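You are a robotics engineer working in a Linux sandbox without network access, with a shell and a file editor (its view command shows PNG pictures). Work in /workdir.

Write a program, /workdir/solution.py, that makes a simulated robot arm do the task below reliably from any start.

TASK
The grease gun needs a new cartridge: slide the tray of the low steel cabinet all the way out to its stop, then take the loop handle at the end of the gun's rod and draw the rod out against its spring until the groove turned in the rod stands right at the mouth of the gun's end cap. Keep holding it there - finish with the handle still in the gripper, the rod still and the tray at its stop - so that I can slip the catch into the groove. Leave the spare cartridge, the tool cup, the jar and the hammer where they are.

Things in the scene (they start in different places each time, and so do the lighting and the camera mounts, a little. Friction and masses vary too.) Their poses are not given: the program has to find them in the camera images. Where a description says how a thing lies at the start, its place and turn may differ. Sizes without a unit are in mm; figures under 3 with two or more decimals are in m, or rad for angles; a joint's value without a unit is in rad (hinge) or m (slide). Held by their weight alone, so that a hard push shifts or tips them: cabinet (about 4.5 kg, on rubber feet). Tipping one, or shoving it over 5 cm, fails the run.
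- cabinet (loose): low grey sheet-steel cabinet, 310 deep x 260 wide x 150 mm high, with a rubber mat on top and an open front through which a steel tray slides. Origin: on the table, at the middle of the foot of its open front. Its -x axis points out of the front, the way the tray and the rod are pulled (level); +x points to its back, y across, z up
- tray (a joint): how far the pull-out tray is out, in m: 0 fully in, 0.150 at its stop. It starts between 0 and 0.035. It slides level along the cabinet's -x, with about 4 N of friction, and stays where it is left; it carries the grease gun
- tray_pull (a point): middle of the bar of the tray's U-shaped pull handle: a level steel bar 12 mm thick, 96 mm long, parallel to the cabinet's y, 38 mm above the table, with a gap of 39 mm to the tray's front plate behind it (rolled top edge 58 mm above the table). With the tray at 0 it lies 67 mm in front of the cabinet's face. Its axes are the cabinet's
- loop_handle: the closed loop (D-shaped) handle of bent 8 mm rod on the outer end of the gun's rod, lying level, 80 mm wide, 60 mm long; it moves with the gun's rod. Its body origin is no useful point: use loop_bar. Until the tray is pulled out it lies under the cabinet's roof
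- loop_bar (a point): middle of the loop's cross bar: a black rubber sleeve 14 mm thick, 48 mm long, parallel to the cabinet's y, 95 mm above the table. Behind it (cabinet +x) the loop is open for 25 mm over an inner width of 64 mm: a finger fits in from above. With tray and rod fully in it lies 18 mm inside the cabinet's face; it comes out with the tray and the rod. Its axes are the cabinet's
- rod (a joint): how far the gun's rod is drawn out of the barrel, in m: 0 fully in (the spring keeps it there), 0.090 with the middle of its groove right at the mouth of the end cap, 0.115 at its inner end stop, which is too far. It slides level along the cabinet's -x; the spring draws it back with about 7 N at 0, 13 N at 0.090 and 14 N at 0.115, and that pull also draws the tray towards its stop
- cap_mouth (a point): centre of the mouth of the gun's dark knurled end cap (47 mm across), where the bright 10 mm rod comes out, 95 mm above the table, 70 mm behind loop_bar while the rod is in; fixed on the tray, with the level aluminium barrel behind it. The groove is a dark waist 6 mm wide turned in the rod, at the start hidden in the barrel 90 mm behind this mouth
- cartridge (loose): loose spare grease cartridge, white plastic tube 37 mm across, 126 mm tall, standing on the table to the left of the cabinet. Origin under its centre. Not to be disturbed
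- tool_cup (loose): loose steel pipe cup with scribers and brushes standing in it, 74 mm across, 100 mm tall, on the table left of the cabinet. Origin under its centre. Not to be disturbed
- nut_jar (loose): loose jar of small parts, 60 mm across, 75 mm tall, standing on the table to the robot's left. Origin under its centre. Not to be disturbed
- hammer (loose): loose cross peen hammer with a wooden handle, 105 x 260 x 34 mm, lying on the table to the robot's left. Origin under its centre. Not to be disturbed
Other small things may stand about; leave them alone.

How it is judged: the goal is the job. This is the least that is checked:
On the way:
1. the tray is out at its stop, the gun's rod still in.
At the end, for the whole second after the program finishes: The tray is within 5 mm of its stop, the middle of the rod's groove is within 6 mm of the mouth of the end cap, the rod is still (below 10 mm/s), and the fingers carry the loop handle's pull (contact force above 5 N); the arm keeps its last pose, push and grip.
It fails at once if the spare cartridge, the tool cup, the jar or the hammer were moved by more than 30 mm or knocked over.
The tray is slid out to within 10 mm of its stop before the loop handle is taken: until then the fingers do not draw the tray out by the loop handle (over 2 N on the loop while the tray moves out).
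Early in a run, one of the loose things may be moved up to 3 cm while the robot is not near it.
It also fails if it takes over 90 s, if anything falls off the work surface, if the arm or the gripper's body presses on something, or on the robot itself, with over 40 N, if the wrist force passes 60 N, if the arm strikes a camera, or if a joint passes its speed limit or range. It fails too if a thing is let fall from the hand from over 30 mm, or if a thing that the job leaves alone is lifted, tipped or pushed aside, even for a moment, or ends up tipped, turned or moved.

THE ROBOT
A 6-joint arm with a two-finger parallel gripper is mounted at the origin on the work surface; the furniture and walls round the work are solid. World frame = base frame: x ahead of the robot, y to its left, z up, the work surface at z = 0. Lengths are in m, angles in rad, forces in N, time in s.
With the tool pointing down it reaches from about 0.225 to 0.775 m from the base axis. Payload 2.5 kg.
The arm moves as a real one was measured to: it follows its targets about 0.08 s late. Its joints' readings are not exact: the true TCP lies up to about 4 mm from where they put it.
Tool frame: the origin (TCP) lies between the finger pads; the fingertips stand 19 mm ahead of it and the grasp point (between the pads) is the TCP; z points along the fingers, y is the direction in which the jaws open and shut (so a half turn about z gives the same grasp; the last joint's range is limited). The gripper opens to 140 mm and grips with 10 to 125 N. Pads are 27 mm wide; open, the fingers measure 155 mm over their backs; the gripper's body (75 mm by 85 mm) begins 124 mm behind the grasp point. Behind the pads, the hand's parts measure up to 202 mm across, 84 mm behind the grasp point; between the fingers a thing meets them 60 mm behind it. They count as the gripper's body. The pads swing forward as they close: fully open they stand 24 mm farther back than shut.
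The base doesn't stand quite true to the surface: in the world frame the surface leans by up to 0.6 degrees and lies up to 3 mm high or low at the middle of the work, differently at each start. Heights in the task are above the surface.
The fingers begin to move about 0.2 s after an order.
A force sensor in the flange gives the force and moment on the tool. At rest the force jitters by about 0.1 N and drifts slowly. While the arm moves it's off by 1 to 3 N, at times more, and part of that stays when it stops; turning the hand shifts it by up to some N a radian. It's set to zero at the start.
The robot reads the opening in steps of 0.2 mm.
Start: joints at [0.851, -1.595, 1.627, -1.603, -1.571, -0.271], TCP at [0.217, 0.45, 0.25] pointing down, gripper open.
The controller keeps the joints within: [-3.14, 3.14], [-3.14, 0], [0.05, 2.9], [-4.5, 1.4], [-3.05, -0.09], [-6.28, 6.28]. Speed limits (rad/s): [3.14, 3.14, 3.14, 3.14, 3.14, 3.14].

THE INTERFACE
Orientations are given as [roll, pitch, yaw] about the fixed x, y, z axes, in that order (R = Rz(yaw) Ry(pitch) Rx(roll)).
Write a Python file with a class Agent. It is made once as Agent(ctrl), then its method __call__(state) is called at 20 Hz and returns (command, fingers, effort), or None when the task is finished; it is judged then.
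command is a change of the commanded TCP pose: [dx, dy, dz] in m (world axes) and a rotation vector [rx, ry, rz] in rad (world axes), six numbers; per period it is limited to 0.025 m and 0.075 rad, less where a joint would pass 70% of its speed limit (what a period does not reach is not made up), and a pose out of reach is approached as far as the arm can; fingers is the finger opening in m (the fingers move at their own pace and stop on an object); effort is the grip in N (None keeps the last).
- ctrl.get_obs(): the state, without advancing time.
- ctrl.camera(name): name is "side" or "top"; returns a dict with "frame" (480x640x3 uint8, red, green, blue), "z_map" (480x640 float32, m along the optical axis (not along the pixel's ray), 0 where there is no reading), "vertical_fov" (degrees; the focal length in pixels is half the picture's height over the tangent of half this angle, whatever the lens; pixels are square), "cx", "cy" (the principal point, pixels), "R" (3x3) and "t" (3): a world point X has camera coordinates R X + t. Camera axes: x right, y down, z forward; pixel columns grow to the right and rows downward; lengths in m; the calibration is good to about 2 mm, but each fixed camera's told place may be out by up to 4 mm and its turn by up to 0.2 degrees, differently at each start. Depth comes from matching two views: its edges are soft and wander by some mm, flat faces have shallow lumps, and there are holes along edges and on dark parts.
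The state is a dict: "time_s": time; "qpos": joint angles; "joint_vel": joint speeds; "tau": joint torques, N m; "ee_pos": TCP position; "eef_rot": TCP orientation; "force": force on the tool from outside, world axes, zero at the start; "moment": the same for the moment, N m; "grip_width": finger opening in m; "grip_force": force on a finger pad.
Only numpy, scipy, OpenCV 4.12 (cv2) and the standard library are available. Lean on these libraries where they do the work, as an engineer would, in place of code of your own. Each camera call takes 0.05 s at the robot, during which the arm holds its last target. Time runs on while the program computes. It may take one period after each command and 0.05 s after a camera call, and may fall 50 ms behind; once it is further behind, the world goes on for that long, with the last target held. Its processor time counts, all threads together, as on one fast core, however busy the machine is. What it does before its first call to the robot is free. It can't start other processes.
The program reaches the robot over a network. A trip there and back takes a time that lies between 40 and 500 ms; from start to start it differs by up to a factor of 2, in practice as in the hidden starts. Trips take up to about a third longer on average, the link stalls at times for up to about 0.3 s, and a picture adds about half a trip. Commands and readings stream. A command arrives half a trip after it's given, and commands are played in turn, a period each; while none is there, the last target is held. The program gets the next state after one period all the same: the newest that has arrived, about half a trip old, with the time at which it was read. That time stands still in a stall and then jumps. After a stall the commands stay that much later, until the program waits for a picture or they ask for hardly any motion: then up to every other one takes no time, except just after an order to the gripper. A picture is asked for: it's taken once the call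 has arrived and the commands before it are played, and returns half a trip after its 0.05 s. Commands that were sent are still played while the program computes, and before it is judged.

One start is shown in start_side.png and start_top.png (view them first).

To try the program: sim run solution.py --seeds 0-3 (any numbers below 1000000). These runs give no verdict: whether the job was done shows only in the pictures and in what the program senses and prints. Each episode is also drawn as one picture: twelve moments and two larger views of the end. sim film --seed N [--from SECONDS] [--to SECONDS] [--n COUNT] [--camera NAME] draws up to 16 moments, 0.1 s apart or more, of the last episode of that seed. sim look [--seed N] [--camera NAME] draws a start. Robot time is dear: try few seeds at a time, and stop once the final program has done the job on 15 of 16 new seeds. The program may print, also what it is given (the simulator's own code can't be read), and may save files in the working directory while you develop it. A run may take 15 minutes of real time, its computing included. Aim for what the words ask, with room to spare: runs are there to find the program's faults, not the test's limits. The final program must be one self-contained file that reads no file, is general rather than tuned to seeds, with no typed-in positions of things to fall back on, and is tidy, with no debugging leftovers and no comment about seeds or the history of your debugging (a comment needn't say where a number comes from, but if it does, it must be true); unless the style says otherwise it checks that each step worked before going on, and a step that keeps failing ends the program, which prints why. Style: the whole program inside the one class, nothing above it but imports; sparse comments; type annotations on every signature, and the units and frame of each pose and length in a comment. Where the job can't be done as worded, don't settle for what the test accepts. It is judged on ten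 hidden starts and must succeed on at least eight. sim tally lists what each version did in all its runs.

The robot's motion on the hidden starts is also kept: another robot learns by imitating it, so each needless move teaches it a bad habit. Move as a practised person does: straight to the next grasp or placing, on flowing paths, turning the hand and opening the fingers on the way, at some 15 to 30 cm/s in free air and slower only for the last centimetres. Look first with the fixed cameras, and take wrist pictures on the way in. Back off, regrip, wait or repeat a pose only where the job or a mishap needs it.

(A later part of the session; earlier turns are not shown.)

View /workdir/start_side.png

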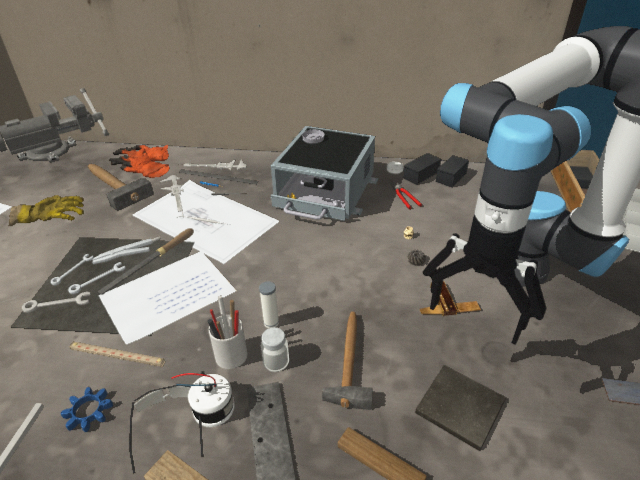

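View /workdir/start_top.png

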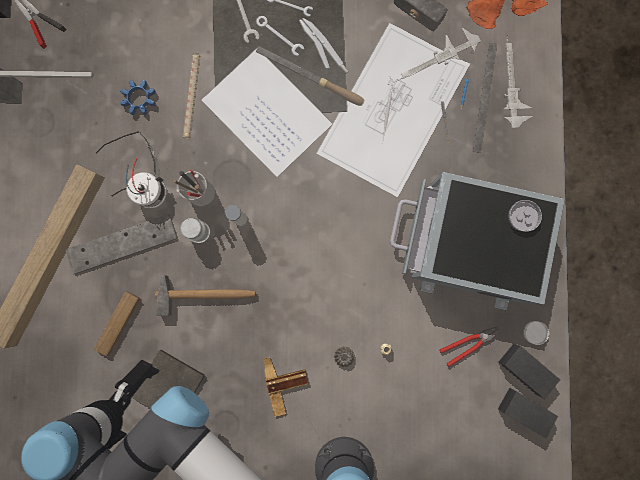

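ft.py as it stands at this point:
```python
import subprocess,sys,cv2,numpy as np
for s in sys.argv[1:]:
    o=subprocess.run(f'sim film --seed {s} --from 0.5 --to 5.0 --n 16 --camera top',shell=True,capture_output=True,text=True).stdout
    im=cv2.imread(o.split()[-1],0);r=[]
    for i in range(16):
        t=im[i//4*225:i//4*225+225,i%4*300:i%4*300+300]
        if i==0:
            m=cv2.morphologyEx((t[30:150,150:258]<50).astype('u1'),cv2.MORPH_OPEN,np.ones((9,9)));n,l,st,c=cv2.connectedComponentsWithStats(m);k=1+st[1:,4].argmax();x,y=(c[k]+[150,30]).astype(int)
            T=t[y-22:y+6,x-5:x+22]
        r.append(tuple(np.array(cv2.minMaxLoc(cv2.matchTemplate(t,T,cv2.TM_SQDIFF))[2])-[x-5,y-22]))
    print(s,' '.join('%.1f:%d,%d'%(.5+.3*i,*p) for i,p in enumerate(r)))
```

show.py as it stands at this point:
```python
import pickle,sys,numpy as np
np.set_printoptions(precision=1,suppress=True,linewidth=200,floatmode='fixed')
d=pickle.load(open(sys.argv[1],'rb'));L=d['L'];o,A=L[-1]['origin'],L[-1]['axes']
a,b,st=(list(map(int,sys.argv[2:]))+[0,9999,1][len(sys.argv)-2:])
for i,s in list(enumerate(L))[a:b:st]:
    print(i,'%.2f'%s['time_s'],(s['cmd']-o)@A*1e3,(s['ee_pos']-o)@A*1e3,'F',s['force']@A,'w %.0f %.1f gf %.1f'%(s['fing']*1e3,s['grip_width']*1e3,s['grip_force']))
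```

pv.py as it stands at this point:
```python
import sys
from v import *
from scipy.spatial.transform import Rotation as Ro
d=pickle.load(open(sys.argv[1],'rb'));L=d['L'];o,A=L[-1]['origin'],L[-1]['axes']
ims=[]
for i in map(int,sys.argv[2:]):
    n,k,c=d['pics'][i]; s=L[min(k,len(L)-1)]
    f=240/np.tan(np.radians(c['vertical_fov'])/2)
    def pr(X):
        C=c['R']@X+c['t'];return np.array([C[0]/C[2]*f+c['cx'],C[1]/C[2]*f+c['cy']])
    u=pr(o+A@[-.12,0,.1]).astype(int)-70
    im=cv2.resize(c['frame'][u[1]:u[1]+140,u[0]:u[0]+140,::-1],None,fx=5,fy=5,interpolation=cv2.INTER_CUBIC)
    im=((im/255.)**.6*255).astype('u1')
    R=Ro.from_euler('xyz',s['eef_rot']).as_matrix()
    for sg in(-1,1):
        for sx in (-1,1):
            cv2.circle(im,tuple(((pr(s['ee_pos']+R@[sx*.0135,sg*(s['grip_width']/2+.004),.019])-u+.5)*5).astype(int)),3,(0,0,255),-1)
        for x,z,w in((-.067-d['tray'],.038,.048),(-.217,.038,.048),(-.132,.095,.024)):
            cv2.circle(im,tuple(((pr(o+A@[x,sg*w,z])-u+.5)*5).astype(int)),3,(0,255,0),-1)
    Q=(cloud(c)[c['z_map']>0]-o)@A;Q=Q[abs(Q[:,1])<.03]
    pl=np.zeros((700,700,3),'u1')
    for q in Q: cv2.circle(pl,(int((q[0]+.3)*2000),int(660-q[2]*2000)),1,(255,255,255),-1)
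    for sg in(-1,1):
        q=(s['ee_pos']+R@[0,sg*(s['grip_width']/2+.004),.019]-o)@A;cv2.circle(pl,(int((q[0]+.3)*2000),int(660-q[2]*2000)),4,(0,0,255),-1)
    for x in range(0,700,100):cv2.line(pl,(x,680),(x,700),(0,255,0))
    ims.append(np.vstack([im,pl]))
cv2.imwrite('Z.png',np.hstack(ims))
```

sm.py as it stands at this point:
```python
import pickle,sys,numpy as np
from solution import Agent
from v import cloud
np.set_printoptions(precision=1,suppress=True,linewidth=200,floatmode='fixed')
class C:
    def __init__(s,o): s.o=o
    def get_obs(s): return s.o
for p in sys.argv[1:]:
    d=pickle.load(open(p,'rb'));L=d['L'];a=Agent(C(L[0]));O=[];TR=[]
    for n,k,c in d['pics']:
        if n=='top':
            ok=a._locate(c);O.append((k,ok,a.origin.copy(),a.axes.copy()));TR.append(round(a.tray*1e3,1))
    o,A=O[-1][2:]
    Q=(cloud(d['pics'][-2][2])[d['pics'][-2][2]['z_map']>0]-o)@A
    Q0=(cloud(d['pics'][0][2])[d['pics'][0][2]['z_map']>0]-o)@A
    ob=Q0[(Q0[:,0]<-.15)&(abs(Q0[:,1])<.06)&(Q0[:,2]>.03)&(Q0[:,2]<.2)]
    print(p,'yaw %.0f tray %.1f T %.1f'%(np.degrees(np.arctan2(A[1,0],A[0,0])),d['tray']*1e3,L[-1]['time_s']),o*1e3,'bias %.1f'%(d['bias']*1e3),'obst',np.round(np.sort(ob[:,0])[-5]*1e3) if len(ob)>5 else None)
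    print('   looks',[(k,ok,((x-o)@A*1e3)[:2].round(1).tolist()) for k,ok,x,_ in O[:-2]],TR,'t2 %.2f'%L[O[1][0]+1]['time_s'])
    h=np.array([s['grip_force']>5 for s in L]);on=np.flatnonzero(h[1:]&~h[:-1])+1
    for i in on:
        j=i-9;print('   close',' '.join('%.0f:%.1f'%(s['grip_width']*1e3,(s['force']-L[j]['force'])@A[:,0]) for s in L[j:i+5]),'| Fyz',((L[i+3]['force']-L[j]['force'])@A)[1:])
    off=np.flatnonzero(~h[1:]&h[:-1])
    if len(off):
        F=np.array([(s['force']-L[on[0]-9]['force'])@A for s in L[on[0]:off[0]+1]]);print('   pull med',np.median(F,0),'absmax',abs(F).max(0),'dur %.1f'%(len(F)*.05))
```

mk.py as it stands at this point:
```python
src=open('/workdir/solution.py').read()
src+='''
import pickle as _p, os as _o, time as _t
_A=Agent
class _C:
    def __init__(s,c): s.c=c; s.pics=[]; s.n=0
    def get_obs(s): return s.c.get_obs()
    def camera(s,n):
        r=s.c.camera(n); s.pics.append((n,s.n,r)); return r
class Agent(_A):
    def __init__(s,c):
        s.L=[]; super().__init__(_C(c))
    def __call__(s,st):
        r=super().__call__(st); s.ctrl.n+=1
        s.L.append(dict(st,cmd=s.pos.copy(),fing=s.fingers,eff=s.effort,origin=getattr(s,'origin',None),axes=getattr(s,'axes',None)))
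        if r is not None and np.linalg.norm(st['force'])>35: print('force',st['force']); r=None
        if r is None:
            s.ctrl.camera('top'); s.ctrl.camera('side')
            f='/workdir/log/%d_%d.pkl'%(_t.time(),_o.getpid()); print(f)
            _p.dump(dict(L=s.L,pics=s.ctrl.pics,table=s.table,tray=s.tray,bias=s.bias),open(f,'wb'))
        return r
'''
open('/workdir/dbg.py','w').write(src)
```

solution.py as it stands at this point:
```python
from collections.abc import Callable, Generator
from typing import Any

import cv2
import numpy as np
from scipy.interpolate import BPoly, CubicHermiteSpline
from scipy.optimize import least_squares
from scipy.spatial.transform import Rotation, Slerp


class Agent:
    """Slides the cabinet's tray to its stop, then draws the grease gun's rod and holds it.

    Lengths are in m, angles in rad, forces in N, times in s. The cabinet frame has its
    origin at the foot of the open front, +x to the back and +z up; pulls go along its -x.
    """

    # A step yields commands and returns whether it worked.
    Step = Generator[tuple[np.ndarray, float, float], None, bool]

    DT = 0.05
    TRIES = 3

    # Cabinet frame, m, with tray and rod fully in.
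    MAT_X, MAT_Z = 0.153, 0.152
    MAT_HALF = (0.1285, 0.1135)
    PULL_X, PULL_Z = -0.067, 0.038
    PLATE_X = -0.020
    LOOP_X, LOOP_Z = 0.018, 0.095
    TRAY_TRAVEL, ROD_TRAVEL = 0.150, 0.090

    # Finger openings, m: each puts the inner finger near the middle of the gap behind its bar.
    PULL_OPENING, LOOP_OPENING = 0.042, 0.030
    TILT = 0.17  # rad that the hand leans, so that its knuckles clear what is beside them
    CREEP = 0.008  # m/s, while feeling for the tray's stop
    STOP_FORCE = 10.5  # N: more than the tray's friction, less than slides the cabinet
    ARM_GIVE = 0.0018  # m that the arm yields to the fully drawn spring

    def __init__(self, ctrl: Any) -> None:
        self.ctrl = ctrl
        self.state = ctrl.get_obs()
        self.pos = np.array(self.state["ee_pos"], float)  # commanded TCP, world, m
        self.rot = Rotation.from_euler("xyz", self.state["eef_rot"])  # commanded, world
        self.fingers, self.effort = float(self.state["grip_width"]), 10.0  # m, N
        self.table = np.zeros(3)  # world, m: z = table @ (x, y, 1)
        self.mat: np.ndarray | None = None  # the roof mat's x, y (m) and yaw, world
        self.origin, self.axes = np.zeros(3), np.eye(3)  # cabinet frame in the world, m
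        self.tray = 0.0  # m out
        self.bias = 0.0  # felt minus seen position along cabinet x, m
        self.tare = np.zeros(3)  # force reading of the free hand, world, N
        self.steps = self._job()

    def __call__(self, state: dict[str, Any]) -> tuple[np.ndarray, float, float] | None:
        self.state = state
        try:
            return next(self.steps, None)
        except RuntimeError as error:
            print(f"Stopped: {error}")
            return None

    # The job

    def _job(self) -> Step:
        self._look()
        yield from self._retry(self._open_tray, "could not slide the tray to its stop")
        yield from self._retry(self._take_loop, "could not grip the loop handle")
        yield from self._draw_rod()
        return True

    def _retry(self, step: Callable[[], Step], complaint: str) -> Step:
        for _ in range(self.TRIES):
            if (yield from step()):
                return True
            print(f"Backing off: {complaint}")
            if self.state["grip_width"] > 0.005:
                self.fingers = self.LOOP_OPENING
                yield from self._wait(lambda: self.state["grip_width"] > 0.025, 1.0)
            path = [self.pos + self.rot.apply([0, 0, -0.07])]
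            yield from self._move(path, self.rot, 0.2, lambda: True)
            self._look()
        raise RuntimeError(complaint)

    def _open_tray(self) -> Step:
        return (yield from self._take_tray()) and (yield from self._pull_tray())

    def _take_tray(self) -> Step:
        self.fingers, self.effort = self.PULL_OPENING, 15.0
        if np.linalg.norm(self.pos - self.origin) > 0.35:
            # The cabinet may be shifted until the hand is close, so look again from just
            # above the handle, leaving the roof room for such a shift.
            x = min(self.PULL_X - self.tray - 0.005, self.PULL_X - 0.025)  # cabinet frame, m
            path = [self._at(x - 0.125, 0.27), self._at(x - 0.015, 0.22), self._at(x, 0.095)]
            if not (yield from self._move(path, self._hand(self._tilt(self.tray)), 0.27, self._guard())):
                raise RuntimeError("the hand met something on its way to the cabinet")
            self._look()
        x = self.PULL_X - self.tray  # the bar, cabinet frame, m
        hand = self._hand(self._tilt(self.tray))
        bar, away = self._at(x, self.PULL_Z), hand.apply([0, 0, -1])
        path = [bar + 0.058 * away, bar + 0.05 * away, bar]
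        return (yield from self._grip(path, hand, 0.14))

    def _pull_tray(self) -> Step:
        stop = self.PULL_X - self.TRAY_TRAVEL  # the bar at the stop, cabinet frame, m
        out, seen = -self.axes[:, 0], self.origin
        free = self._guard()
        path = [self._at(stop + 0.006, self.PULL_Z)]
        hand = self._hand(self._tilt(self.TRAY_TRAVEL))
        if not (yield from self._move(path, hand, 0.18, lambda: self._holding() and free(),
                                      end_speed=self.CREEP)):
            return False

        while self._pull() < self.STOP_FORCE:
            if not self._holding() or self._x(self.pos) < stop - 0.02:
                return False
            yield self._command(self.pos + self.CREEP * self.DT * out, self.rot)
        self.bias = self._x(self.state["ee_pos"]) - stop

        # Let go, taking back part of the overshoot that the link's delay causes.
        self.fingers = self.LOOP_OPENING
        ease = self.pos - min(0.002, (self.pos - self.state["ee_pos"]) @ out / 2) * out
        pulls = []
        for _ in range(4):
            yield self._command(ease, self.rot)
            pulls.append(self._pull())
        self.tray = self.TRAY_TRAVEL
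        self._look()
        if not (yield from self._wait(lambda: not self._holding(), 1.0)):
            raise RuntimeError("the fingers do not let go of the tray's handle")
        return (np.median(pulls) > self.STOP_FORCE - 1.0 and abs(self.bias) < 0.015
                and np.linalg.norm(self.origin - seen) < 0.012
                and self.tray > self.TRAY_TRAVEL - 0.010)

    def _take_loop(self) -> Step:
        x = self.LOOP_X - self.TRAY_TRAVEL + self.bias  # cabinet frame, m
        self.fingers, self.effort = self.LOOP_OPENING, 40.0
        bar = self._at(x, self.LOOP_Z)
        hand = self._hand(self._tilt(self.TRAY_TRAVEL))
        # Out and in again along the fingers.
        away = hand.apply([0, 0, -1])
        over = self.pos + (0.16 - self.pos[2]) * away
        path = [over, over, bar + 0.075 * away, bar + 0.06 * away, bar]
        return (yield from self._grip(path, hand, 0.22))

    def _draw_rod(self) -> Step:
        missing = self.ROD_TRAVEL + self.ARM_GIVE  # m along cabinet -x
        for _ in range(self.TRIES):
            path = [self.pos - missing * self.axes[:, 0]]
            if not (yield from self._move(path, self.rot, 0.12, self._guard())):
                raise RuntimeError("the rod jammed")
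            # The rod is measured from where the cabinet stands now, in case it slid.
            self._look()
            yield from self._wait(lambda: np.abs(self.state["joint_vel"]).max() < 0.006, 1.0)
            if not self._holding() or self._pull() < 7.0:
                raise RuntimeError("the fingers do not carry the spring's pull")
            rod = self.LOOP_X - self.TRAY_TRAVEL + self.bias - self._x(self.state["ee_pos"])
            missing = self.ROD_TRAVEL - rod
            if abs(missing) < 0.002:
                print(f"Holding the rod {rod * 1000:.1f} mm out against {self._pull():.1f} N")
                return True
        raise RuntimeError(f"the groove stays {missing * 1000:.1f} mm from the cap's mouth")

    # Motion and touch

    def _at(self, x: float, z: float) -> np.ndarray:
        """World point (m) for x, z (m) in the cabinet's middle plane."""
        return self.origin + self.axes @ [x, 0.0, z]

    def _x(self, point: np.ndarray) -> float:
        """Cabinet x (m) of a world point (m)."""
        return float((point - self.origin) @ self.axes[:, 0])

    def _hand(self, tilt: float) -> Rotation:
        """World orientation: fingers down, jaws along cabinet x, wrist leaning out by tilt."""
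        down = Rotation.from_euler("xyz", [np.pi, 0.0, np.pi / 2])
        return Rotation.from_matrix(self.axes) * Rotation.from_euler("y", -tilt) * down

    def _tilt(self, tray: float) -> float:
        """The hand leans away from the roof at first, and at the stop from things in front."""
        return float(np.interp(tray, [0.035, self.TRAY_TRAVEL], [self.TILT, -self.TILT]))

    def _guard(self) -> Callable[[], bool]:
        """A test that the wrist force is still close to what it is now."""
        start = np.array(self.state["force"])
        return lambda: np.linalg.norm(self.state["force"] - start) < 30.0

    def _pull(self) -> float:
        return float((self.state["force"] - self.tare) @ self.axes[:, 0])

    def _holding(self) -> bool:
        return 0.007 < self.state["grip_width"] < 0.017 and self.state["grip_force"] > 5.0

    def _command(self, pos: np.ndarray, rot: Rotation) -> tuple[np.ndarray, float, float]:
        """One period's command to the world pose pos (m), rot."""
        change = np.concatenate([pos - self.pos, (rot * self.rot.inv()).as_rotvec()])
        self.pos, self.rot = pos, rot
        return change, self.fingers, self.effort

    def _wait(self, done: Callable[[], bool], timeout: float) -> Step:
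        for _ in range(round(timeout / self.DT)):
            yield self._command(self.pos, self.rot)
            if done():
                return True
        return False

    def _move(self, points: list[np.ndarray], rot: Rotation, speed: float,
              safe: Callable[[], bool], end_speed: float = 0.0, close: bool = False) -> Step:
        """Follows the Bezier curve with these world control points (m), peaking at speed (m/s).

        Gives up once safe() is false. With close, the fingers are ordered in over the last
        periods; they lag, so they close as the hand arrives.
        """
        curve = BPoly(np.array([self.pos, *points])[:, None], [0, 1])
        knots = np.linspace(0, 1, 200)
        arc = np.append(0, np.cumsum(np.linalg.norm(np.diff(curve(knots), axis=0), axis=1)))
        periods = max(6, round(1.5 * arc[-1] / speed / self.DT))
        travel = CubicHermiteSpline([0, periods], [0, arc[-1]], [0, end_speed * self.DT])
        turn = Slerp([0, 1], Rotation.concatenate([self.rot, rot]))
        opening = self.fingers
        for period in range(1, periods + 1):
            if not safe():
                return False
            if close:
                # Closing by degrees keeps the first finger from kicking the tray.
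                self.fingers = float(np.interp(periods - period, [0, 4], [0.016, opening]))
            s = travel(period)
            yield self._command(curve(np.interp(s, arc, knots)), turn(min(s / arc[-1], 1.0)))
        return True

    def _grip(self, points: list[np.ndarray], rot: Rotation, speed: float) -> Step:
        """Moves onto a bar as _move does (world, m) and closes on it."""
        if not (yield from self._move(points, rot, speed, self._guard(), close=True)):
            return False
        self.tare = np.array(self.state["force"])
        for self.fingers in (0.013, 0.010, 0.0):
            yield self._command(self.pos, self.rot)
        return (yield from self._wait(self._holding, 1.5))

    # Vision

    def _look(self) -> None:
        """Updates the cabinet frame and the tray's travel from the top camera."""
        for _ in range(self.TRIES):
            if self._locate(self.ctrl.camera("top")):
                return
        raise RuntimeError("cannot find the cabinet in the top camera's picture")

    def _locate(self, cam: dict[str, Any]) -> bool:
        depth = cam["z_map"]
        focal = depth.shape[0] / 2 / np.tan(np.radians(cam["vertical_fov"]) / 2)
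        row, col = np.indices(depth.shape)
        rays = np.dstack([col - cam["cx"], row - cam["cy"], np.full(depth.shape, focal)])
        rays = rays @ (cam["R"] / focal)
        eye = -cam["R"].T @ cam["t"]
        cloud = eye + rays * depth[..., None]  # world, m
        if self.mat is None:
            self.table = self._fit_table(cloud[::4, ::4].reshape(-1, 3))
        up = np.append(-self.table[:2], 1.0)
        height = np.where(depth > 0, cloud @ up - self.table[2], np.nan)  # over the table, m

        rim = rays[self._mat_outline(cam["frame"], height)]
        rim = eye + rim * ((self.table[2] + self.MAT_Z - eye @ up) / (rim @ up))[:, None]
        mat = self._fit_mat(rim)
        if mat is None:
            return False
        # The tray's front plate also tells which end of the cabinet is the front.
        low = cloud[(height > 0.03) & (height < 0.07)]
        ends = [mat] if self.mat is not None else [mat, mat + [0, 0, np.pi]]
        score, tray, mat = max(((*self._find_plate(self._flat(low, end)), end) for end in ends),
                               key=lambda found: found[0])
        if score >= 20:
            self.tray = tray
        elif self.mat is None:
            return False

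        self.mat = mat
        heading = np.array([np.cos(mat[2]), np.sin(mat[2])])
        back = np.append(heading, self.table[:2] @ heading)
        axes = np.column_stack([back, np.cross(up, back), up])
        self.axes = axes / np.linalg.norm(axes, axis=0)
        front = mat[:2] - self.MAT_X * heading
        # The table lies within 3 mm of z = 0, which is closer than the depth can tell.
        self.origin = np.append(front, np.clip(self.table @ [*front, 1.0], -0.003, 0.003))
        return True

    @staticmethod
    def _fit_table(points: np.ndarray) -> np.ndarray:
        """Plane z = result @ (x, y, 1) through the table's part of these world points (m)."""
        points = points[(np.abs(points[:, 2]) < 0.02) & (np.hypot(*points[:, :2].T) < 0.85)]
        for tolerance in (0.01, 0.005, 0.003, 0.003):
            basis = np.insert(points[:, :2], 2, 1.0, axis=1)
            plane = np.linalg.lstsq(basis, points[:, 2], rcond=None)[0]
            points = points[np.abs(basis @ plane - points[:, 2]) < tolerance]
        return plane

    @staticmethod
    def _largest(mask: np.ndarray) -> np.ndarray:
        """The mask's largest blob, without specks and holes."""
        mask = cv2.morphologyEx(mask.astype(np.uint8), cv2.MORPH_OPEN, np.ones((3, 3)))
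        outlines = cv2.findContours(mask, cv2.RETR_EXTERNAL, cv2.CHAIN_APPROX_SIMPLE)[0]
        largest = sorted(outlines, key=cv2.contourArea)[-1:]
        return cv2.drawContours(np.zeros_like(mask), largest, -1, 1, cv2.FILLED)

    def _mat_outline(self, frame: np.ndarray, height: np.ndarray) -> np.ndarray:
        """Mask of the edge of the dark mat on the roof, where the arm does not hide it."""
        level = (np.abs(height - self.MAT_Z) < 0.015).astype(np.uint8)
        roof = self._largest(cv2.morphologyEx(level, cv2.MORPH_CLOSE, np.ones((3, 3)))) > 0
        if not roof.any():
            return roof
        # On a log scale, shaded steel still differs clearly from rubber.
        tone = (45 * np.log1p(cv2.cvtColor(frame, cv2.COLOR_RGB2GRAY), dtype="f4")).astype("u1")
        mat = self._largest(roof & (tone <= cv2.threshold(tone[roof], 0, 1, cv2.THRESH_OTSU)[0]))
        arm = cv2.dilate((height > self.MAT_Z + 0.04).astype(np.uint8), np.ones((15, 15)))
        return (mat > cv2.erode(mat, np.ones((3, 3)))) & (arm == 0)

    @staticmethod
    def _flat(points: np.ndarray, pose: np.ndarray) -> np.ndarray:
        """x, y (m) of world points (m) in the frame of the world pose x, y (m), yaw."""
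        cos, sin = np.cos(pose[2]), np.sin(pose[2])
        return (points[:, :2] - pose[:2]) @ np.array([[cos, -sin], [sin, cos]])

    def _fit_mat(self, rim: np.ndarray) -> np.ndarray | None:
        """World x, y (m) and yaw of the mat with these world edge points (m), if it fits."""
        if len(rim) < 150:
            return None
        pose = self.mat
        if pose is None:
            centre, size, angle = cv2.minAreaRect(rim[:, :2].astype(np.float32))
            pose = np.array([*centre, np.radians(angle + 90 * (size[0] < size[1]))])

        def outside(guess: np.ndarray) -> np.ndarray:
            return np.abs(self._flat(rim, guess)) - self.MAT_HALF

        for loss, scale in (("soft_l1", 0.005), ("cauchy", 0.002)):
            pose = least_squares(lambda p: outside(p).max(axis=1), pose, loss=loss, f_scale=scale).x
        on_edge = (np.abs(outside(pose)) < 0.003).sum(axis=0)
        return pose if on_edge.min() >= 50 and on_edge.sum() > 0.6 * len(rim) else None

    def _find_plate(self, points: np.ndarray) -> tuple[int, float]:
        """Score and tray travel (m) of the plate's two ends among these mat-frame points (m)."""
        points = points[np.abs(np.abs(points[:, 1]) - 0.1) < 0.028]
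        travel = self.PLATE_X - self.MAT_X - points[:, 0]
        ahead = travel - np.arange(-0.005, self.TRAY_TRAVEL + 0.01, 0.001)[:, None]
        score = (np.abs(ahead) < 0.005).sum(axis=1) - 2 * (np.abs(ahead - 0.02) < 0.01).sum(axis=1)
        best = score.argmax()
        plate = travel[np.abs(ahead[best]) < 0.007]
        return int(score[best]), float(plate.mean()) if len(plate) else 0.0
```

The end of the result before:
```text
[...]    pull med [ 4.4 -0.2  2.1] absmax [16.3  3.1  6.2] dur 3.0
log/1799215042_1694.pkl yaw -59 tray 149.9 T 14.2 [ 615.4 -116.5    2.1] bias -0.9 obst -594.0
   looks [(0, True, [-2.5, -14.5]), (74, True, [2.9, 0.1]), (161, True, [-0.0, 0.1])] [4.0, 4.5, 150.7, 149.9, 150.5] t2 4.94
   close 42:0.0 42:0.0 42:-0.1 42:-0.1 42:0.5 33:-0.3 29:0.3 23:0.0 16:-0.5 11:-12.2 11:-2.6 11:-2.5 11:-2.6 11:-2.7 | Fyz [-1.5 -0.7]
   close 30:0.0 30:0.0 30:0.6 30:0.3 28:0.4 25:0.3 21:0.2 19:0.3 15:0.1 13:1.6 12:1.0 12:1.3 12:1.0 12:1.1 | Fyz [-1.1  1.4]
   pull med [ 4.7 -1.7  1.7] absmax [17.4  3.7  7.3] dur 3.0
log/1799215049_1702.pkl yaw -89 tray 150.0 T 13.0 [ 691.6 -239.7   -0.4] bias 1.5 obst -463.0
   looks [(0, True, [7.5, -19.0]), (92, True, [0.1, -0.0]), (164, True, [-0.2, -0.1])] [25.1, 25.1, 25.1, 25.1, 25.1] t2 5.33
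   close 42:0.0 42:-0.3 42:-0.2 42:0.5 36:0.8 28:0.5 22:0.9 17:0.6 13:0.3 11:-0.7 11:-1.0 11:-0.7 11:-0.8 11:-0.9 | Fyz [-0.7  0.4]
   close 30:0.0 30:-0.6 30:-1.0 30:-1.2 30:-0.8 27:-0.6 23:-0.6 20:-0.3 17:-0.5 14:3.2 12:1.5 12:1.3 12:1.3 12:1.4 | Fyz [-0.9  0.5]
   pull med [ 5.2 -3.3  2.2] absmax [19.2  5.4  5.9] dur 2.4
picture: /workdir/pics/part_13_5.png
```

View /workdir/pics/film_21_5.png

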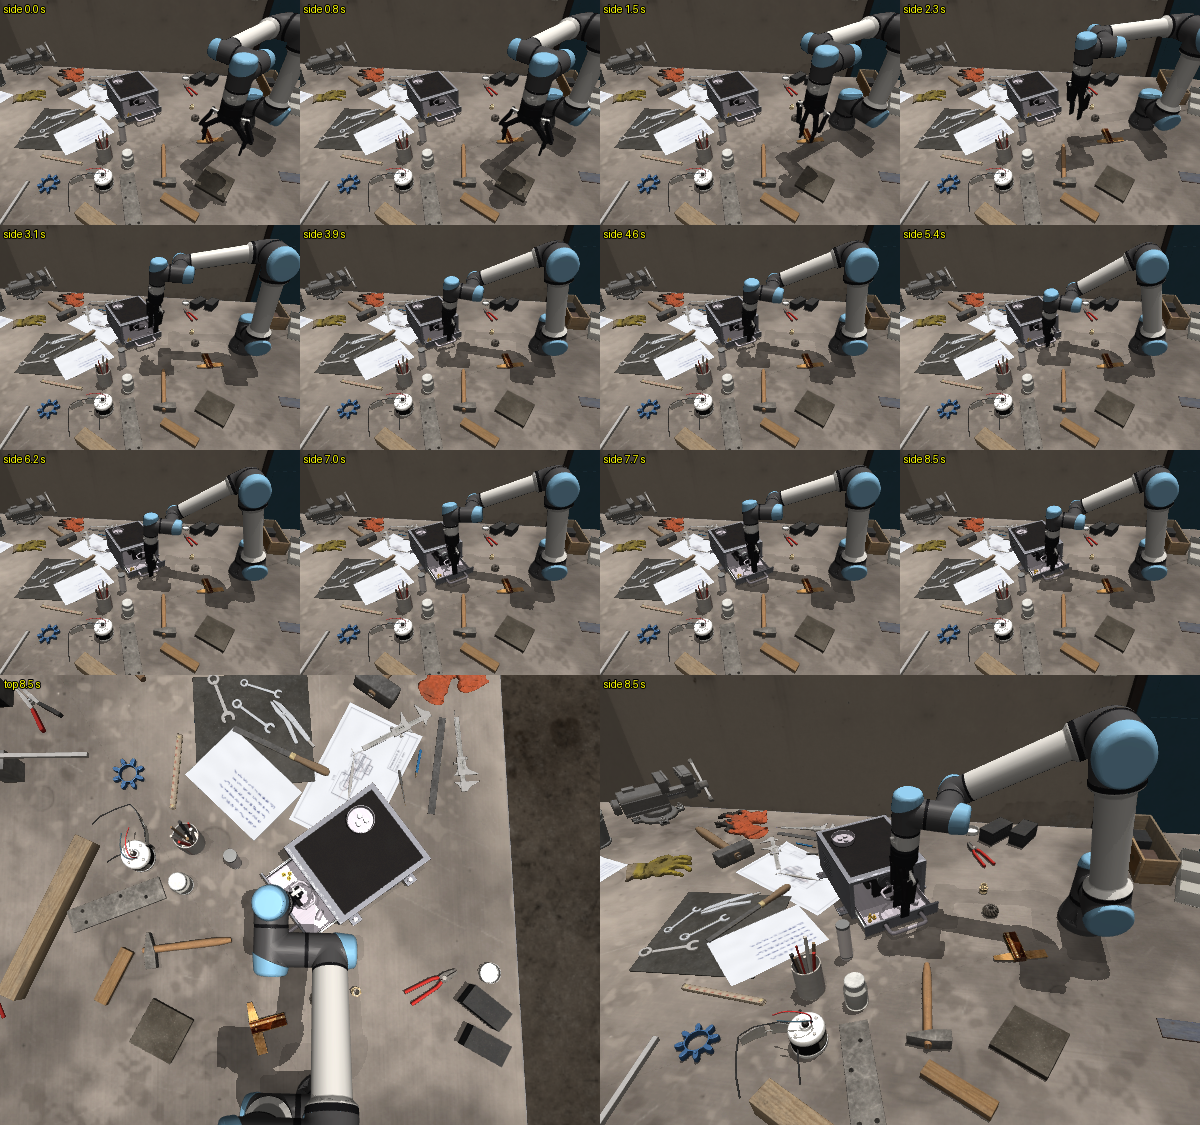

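```bash
cd /workdir; python3 - <<'E'
s=open('solution.py').read()
def rep(a,b):
    global s
    assert s.count(a)==1,a
    s=s.replace(a,b)
a=s.index("    # The job\n");b=s.index("    def _pull_tray")
s=s[:a]+'''    # The job

    def _job(self) -> Step:
        self._look(with_tray=True)
        yield from self._approach()
        for attempt in range(1, self.TRIES + 1):
            if not (yield from self._take_tray()):
                trouble = "could not grip the tray's handle"
            elif not (yield from self._pull_tray()):
                trouble = "lost the tray's handle, or did not feel the stop where it should be"
            elif not (yield from self._take_loop()):
                trouble = "could not grip the loop handle"
            else:
                return (yield from self._draw_rod())
            print(f"Attempt {attempt}: {trouble}")
            yield from self._back_off()
        raise RuntimeError(trouble)

    def _approach(self) -> Step:
        """Looks again from just above the handle, as the cabinet may be shifted early on."""
        # Cabinet frame, m; far enough out for the roof to come 3 cm closer.
        x = min(self.PULL_X - self.tray - 0.005, self.PULL_X - 0.025)
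        path = [self._at(x - 0.125, 0.27), self._at(x - 0.015, 0.22), self._at(x, 0.095)]
        self.fingers = self.PULL_OPENING
        if not (yield from self._move(path, self._hand(self.TILT), 0.3, self._guard(),
                                      least_time=self.APPROACH_TIME)):
            raise RuntimeError("the hand met something on its way to the cabinet")
        self._look()
        return True

    def _back_off(self) -> Step:
        """Lets go, rises and leans out of the camera's way to find cabinet and tray anew."""
        if self.state["grip_width"] > 0.005:
            self.fingers = max(self.fingers, self.LOOP_OPENING)
            yield from self._wait(lambda: self.state["grip_width"] > 0.025, 1.0)
        clear = self.pos + self.rot.apply([0, 0, -0.04])
        path = [clear, np.append(clear[:2], max(clear[2], 0.15))]
        yield from self._move(path, self._hand(self.TILT), 0.2, lambda: True)
        self._look(with_tray=True)
        return True

    def _take_tray(self) -> Step:
        self.fingers, self.effort = self.PULL_OPENING, 15.0
        hand = self._hand(self._tilt(self.tray))
        bar = self._at(self.PULL_X - self.tray, self.PULL_Z)
        rise = hand.apply([0, 0, bar[2] - self.pos[2]])
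        return (yield from self._grip([bar + rise, bar + 0.85 * rise, bar], hand, 0.15))

'''+s[b:]
rep("""        self.tray = self.TRAY_TRAVEL
        self._look()""","        self._look()")
rep("""< 0.012
                and self.tray > self.TRAY_TRAVEL - 0.010)""","< 0.012)")
rep("stop + 0.006","stop + 0.005")
rep("        self.fingers, self.effort = self.LOOP_OPENING, 40.0\n","        self.effort = 40.0\n")
rep("self._pull() < 7.0","self._pull() < 6.0")
rep("    CREEP =","    APPROACH_TIME = 3.8  # s at least, so that an early shift of the cabinet precedes the last look\n    CREEP =")
rep("""              safe: Callable[[], bool], end_speed: float = 0.0, close: bool = False) -> Step:""","""              safe: Callable[[], bool], end_speed: float = 0.0, least_time: float = 0.3,
              close: bool = False) -> Step:""")
rep("max(6, round(1.5 * arc[-1] / speed / self.DT))","round(max(1.5 * arc[-1] / speed, least_time) / self.DT)")
rep('''    def _look(self) -> None:
        """Updates the cabinet frame and the tray's travel from the top camera."""''','''    def _look(self, with_tray: bool = False) -> None:
        """Updates the cabinet frame, and if asked the tray's travel, from the top camera."""''')
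rep('camera("top")):','camera("top"), with_tray):')
rep("cannot find the cabinet in","cannot find the cabinet or its tray in")
rep("cam: dict[str, Any]) -> bool","cam: dict[str, Any], with_tray: bool) -> bool")
a=s.index("        # The tray's front plate also");b=s.index("        self.mat = mat\n")
s=s[:a]+'''        if with_tray:
            # The tray's front plate also tells which end of the cabinet is the front.
            low = cloud[(height > 0.03) & (height < 0.07)]
            ends = [mat] if self.mat is not None else [mat, mat + [0, 0, np.pi]]
            found = [(*self._find_plate(self._flat(low, end)), end) for end in ends]
            score, self.tray, mat = max(found, key=lambda plate: plate[0])
            if score < 20:
                return False

'''+s[b:]
open('solution.py','w').write(s)
s=open('sm.py').read()
s=s.replace("a._locate(c)","a._locate(c,k==0)").replace(",TR,'t2",",'t2").replace("for i in on:","for i in on[on<len(L)-5]:")
open('sm.py','w').write(s)
E
mv log/* old; python3 mk.py; sed 's/APPROACH_TIME = 3.8/APPROACH_TIME = 1.0/; s/self.TILT), 0.3, self._guard/self.TILT), 0.45, self._guard/' dbg.py > dbg2.py; sim run dbg2.py --seeds 5-7;  sim run dbg.py --seeds 5; python3 sm.py log/*; python3 ft.py 5
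```

```text
seed 5: ran (10.42 s)
  peaks (forces smoothed over 0.04 s; joint_speed as a share of its limit): {'wrist_N': 24.1, 'joint_speed': 0.26}
  printed:
    Attempt 1: lost the tray's handle, or did not feel the stop where it should be
    Stopped: cannot find the cabinet or its tray in the top camera's picture
    /workdir/log/1799215197_1881.pkl
seed 6: ran (19.27 s)
  peaks (forces smoothed over 0.04 s; joint_speed as a share of its limit): {'wrist_N': 16.22, 'joint_speed': 0.23}
  printed:
    Attempt 1: lost the tray's handle, or did not feel the stop where it should be
    Holding the rod 89.8 mm out against 11.2 N
    /workdir/log/1799215204_1884.pkl
seed 7: ran (8.7 s)
  peaks (forces smoothed over 0.04 s; joint_speed as a share of its limit): {'wrist_N': 18.77, 'joint_speed': 0.24}
  printed:
    force [ 17.17112039 -34.97082687 -12.23280239]
    /workdir/log/1799215194_1883.pkl
seed 5 drawn, picture: /workdir/pics/film_24_5.png
seed 6 drawn, picture: /workdir/pics/film_24_6.png
seed 7 drawn, picture: /workdir/pics/film_24_7.png
3 run
seed 5: ran (12.26 s)
  peaks (forces smoothed over 0.04 s; joint_speed as a share of its limit): {'wrist_N': 22.71, 'joint_speed': 0.15}
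  printed:
    Attempt 1: lost the tray's handle, or did not feel the stop where it should be
    Stopped: cannot find the cabinet or its tray in the top camera's picture
    /workdir/log/1799215228_1930.pkl
seed 5 drawn, picture: /workdir/pics/film_25_5.png
1 run
log/1799215194_1883.pkl yaw -67 tray 6.4 T 5.9 [614.8 -18.5   1.5] bias 61.7 obst -373.0
   looks [(0, True, [-1.4, 15.7])] t2 3.27
   close 42:0.0 42:0.2 42:-0.6 36:0.1 30:-0.1 22:-0.3 15:-0.3 13:-0.6 13:-0.6 11:-1.3 11:-1.9 11:-2.0 11:-2.2 11:-2.1 | Fyz [0.2 1.4]
log/1799215197_1881.pkl yaw -55 tray 27.4 T 6.8 [630.1  -0.9  -1.2] bias 0.0 obst -383.0
   looks [(0, True, [-0.0, -0.0]), (39, True, [0.0, 0.0]), (117, False, [0.0, 0.0]), (117, False, [0.0, 0.0])] t2 2.96
   close 42:0.0 42:0.0 42:0.5 38:0.8 37:0.7 30:0.4 19:0.4 15:0.3 12:-8.6 11:-2.4 11:-2.6 11:-2.4 11:-2.7 11:-2.6 | Fyz [-1.3  0.5]
   close -0:0.0 -0:-7.2 -0:-6.5 -0:-6.9 -0:-6.2 -0:-11.4 -0:-8.3 -0:-7.1 -0:-6.7 1:-1.2 12:-2.5 17:-11.6 17:-11.1 17:-11.3 | Fyz [-1.9  2.6]
   close -0:0.0 -0:-0.4 -0:0.3 -0:-4.9 -0:-1.9 -0:-0.6 -0:-0.3 1:5.2 12:3.9 17:-5.2 17:-4.7 17:-4.8 17:-4.9 17:-4.6 | Fyz [-1.4 -0.1]
   pull med [ 5.8 -0.8 -0.8] absmax [7.0 2.9 6.1] dur 0.9
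log/1799215204_1884.pkl yaw -73 tray 86.0 T 16.6 [667.4 -42.2   3.0] bias -1.9 obst -275.0
   looks [(0, True, [-5.6, -21.7]), (43, True, [-5.6, -21.7]), (105, True, [3.7, 0.0]), (197, True, [0.1, 0.0])] t2 3.39
   close 42:0.0 42:-0.2 42:-0.6 42:-0.1 38:-0.4 32:-0.1 25:0.5 17:0.4 13:-0.2 11:-11.0 11:-2.4 11:-2.5 11:-2.4 11:-2.6 | Fyz [-0.5 -0.8]
   close 42:0.0 42:-0.3 42:-0.7 42:-0.6 38:0.1 30:-0.0 23:-0.1 16:-0.1 13:-1.2 11:-3.0 11:-2.4 11:-2.7 11:-2.6 11:-2.6 | Fyz [-0.2  1.3]
   close 30:0.0 30:-0.1 30:0.2 30:0.5 30:-0.1 30:-0.3 21:-0.4 17:-0.2 14:1.6 13:1.5 13:1.5 13:1.5 13:1.5 13:1.5 | Fyz [ 0.1 -0.4]
   pull med [-1.3 -0.3 -1.2] absmax [11.0  1.9  5.5] dur 1.0
log/1799215228_1930.pkl yaw -55 tray 27.4 T 8.7 [630.1  -0.9  -1.2] bias 0.0 obst -383.0
   looks [(0, True, [-0.0, -0.0]), (76, True, [0.0, 0.0]), (154, False, [0.0, 0.0]), (154, False, [0.0, 0.0])] t2 4.79
   close 42:0.0 42:-0.5 42:-0.0 36:-0.5 30:-0.1 27:-0.4 23:-0.3 16:-0.3 13:-3.3 11:-3.6 11:-3.5 11:-3.5 11:-3.7 11:-3.6 | Fyz [0.0 1.1]
   close 11:0.0 11:1.0 11:1.1 11:0.3 11:1.6 11:0.7 11:1.0 8:-7.2 0:-6.0 -0:8.3 -0:-1.2 -0:0.4 -0:0.3 -0:0.2 | Fyz [-3.2  1.1]
   close 0:0.0 -0:14.3 -0:4.7 -0:6.3 -0:6.2 -0:6.2 -0:2.3 -0:4.9 -0:6.5 1:11.3 12:10.2 17:-0.8 17:0.9 17:1.0 | Fyz [-0.9 -3.6]
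   close -0:0.0 -0:1.6 -0:1.5 -0:1.5 -0:-2.4 -0:0.2 -0:1.8 1:6.5 12:5.4 17:-5.5 17:-3.8 17:-3.7 17:-3.4 17:-3.7 | Fyz [-1.9  1.3]
   pull med [ 5.0  0.5 -0.2] absmax [7.0 3.7 5.4] dur 0.9
5 0.5:0,0 0.8:0,0 1.1:0,0 1.4:0,0 1.7:0,0 2.0:0,0 2.3:0,0 2.6:0,0 2.9:0,0 3.2:0,0 3.5:0,0 3.8:0,0 4.1:0,0 4.4:0,0 4.7:0,0 5.0:0,0
```

```bash
cd /workdir; python3 show.py log/*1930.pkl 66 80 2; python3 show.py log/*1930.pkl 116 156 2; python3 show.py log/*1883.pkl 84;  python3 pv.py log/*1930.pkl 1 2 -1
```

View /workdir/Z.png

```text
66 3.75 [-103.4   -0.1  117.5] [-131.3   -1.2  174.5] F [ 1.2  0.7 -0.3] w 42 42.1 gf 0.0
68 3.86 [-101.6   -0.0  108.9] [-120.9   -0.6  160.2] F [ 1.0  1.8 -0.6] w 42 42.1 gf 0.0
70 3.93 [-100.4   -0.0  102.2] [-115.4   -0.4  150.3] F [1.0 0.2 0.2] w 42 42.1 gf 0.0
72 4.06 [-99.8  -0.0  97.7] [-108.6   -0.2  134.8] F [0.4 1.7 0.6] w 42 42.1 gf 0.0
74 4.14 [-99.5  -0.0  95.3] [-105.6   -0.1  125.4] F [ 0.3  0.7 -1.3] w 42 42.1 gf 0.0
76 4.22 [-100.5   -0.0   94.6] [-103.4   -0.1  117.1] F [ 0.6  1.7 -0.5] w 42 42.1 gf 0.0
78 4.85 [-102.0   -0.0   87.0] [-99.5  -0.0  95.0] F [ 0.7  1.6 -0.0] w 42 42.1 gf 0.0
116 6.76 [-204.0   -0.0   38.0] [-140.3   -0.0   38.1] F [ 7.5  0.3 -0.5] w 0 11.0 gf 14.9
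118 6.86 [-204.0   -0.0   38.0] [-157.3    0.0   38.0] F [ 0.5  2.3 -1.2] w 30 0.2 gf 0.0
120 6.94 [-204.0   -0.0   38.0] [-170.8   -0.1   37.9] F [ 5.2  3.6 -6.2] w 30 -0.0 gf 2.4
122 7.07 [-204.0   -0.0   38.0] [-190.0   -0.2   37.8] F [ 6.7  1.8 -5.4] w 30 -0.0 gf 2.6
124 7.16 [-204.0   -0.0   38.0] [-200.7   -0.2   37.7] F [ 2.8  0.2 -1.7] w 30 -0.0 gf 0.8
126 7.27 [-204.0   -0.0   38.0] [-203.4   -0.2   37.9] F [ 7.0  1.2 -3.0] w 30 -0.0 gf 2.2
128 7.37 [-204.0   -0.0   38.0] [-202.8   -0.2   37.8] F [10.6  2.0 -8.0] w 30 11.7 gf 3.5
130 7.46 [-204.0   -0.0   38.0] [-204.1   -0.3   37.6] F [ 1.4  1.4 -4.8] w 30 16.6 gf 15.3
132 7.56 [-204.0   -0.0   38.0] [-204.1   -0.3   37.6] F [ 1.8  1.7 -4.9] w 30 16.6 gf 15.2
134 7.66 [-204.0   -0.0   38.0] [-204.1   -0.3   37.6] F [ 1.7  1.5 -4.8] w 30 16.6 gf 15.2
136 7.77 [-204.0   -0.0   38.0] [-204.1   -0.3   37.6] F [ 1.6  1.4 -5.0] w 30 16.6 gf 15.2
138 7.86 [-203.4    0.0   42.2] [-204.1   -0.3   37.6] F [ 1.5  1.5 -5.0] w 30 16.6 gf 15.2
140 7.97 [-202.1    0.0   53.5] [-204.1   -0.3   37.6] F [ 1.7  1.8 -5.0] w 30 16.6 gf 15.2
142 8.06 [-200.7    0.0   69.8] [-204.1   -0.3   37.6] F [ 1.3  1.6 -4.9] w 30 16.6 gf 15.2
144 8.10 [-199.6    0.1   88.8] [-204.1   -0.3   37.7] F [ 1.6  1.8 -5.2] w 30 16.6 gf 15.2
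146 8.23 [-199.0    0.2  108.3] [-203.8   -0.7   40.1] F [  3.4   3.8 -16.8] w 30 16.8 gf 12.7
148 8.32 [-198.7    0.2  126.2] [-203.0   -1.0   45.2] F [  5.6   4.4 -19.1] w 30 17.9 gf 12.8
150 8.47 [-198.7    0.3  140.3] [-201.3   -1.1   58.6] F [  6.8   4.6 -19.8] w 30 20.2 gf 12.7
152 8.56 [-198.7    0.3  148.4] [-199.9   -1.0   74.0] F [  9.7   4.5 -23.7] w 30 24.6 gf 14.3
154 8.66 [-198.7    0.3  149.6] [-199.7   -1.2   92.8] F [  5.4   1.8 -21.8] w 30 24.6 gf 26.5
84 5.38 [-172.0   -0.0   38.0] [-82.1  -0.0  38.0] F [ 8.5  1.8 -4.1] w 0 11.0 gf 14.6
85 5.43 [-179.9   -0.0   38.0] [-87.2  -0.0  38.0] F [ 8.0  1.4 -2.4] w 0 11.0 gf 14.7
86 5.48 [-187.3    0.0   38.0] [-93.2   0.0  38.0] F [ 7.9  0.7 -2.7] w 0 11.0 gf 14.7
87 5.52 [-194.0    0.0   38.0] [-97.6   0.0  38.0] F [ 7.2  0.9 -0.5] w 0 11.0 gf 14.7
88 5.57 [-199.8   -0.0   38.0] [-104.9    0.0   38.1] F [ 7.4  0.7 -1.6] w 0 11.0 gf 14.8
89 5.62 [-204.6   -0.0   38.0] [-112.8    0.1   38.1] F [ 8.7 -0.1 -0.8] w 0 11.0 gf 14.8
90 5.69 [-208.4   -0.0   38.0] [-125.3    0.1   38.2] F [8.5 0.0 0.2] w 0 11.0 gf 14.9
91 5.74 [-210.9    0.0   38.0] [-134.1    0.1   38.3] F [ 7.9 -1.4  2.4] w 0 11.0 gf 15.0
92 5.77 [-212.0    0.0   38.0] [-138.5    0.2   38.3] F [ 7.7 -2.3  3.0] w 0 11.0 gf 15.0
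93 5.82 [-212.4    0.0   38.0] [-147.4    0.2   38.3] F [ 8.3 -2.9  3.7] w 0 11.0 gf 15.0
94 5.87 [-210.4    0.0   38.0] [-155.3    0.2   38.4] F [ 39.0   2.2 -12.1] w 30 11.0 gf 15.6
```

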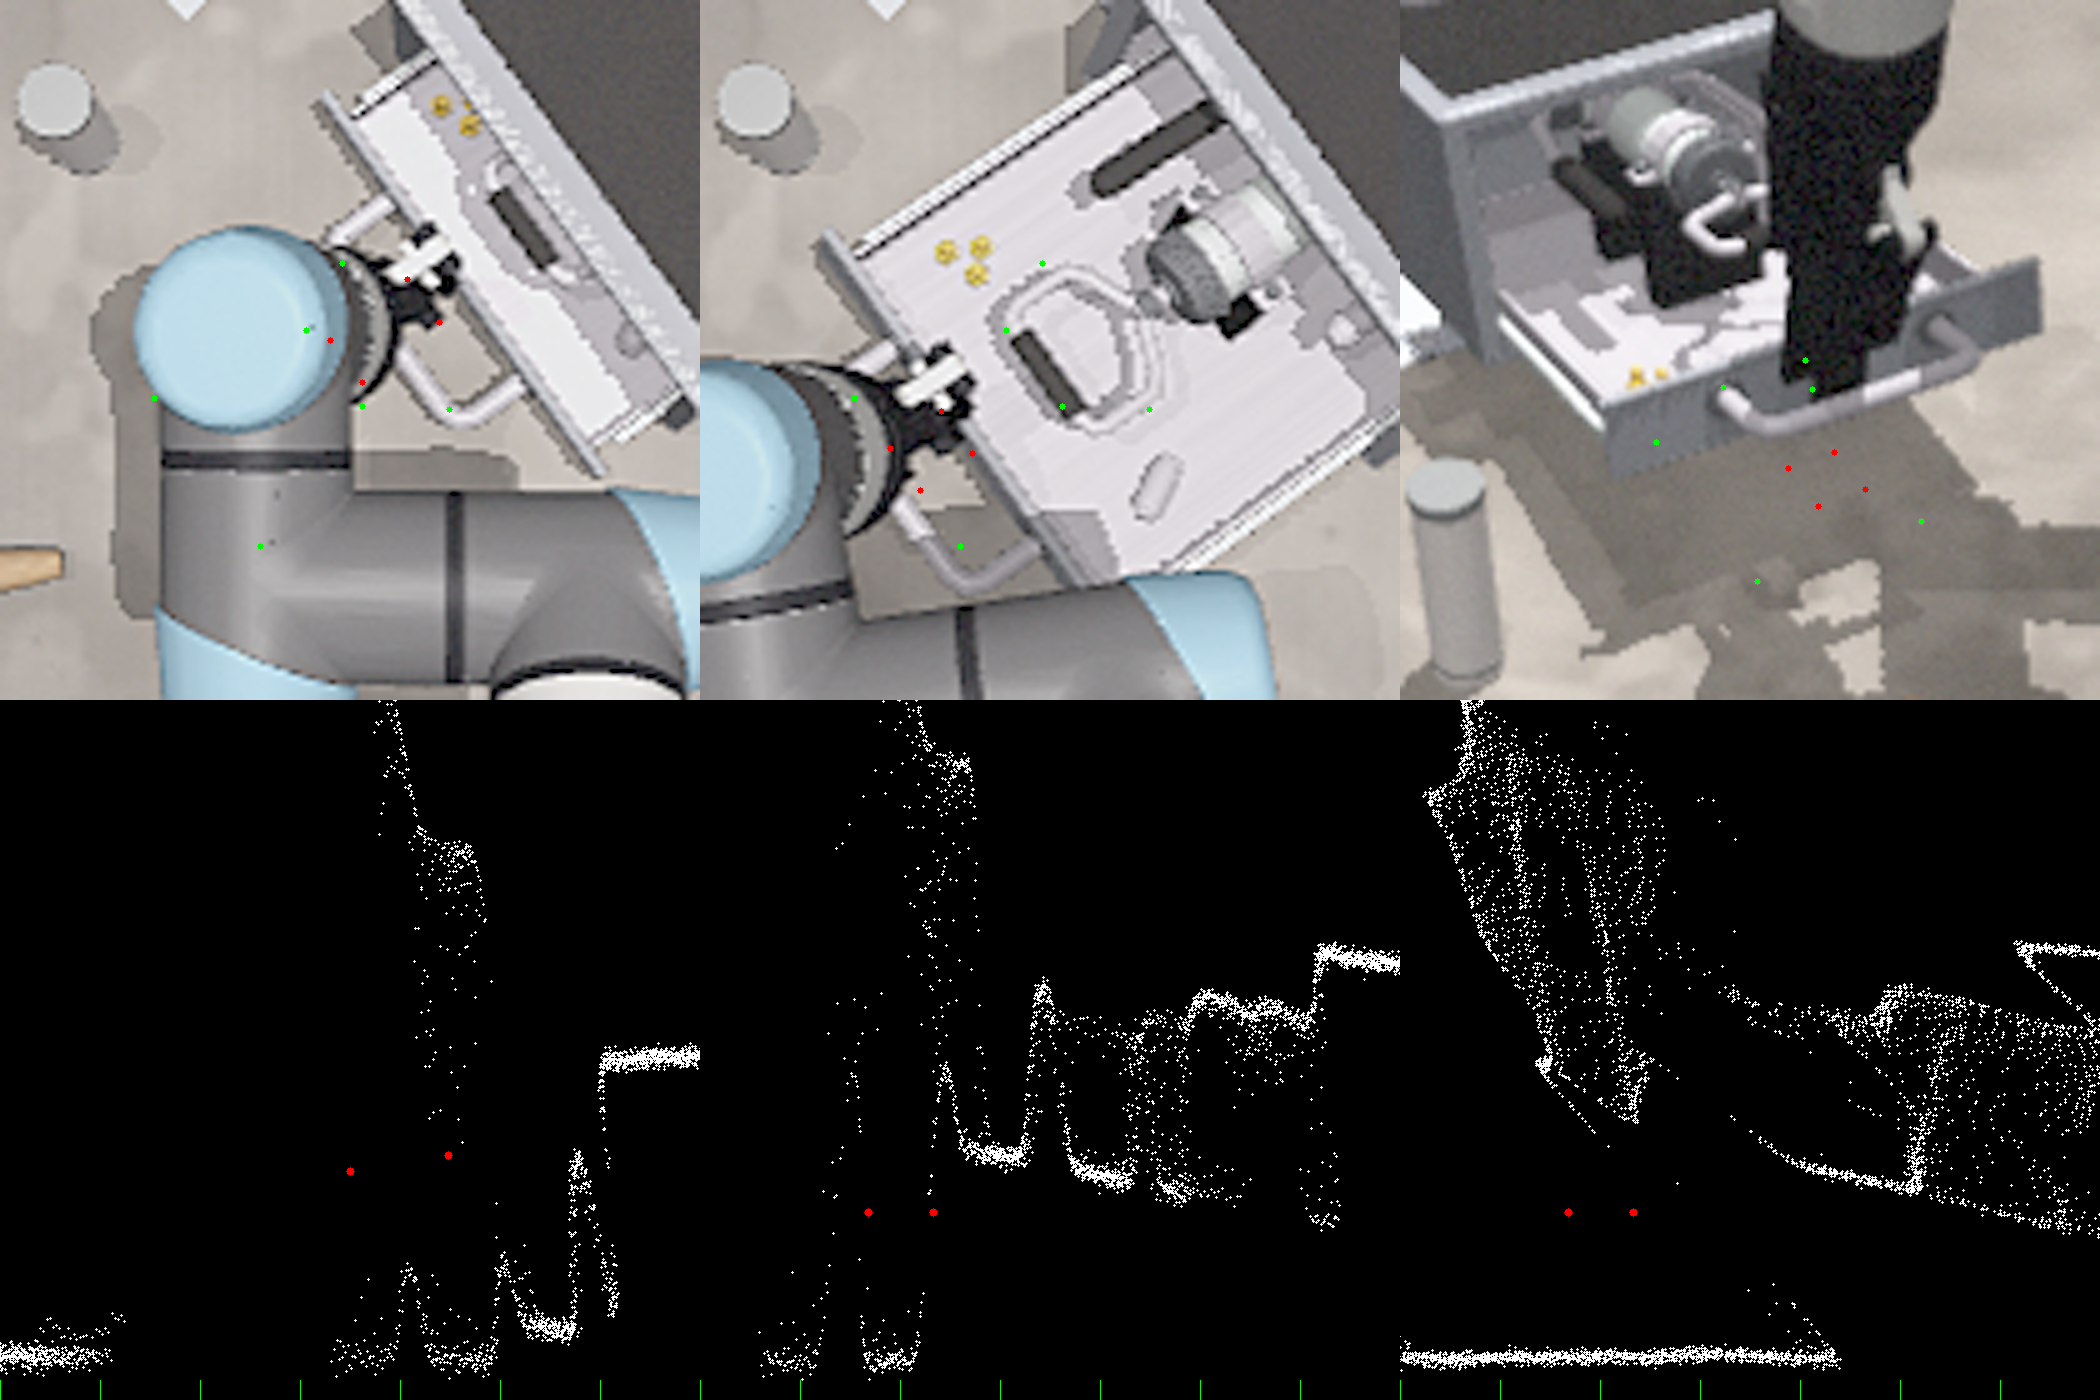

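```bash
cd /workdir; python3 - <<'E'
s=open('solution.py').read()+'''
_A=Agent
class Agent(_A):
    def _job(self):
        self._look(True); o=self.origin; t0=0
        while self.state['time_s']<10:
            self._look(); yield self._command(self.pos,self.rot)
            t=self.state['time_s']
            if np.linalg.norm(self.origin-o)>.002:
                print('shift between %.2f %.2f'%(t0,t),((self.origin-o)@self.axes*1e3).round()); return
            t0=t
        print('none')
'''
open('dbg3.py','w').write(s)
E
(sim run dbg3.py --seeds 5; sim run dbg3.py --seeds 10-25) | grep -E "shift b|none|ran|top" | paste - -
```

```text
seed 5: ran (11.6 s)	    none
seed 10: ran (11.9 s)	    none
seed 11: ran (11.87 s)	    none
seed 12: ran (12.36 s)	    none
seed 13: ran (11.99 s)	    none
seed 14: ran (11.72 s)	    none
seed 15: ran (11.52 s)	    none
seed 16: ran (11.7 s)	    none
seed 17: ran (11.65 s)	    none
seed 18: ran (11.97 s)	    none
seed 19: ran (11.81 s)	    none
seed 20: ran (11.87 s)	    none
seed 21: ran (11.78 s)	    none
seed 22: ran (11.85 s)	    none
seed 23: ran (11.94 s)	    none
seed 24: ran (11.83 s)	    none
seed 25: ran (11.7 s)	    none
```

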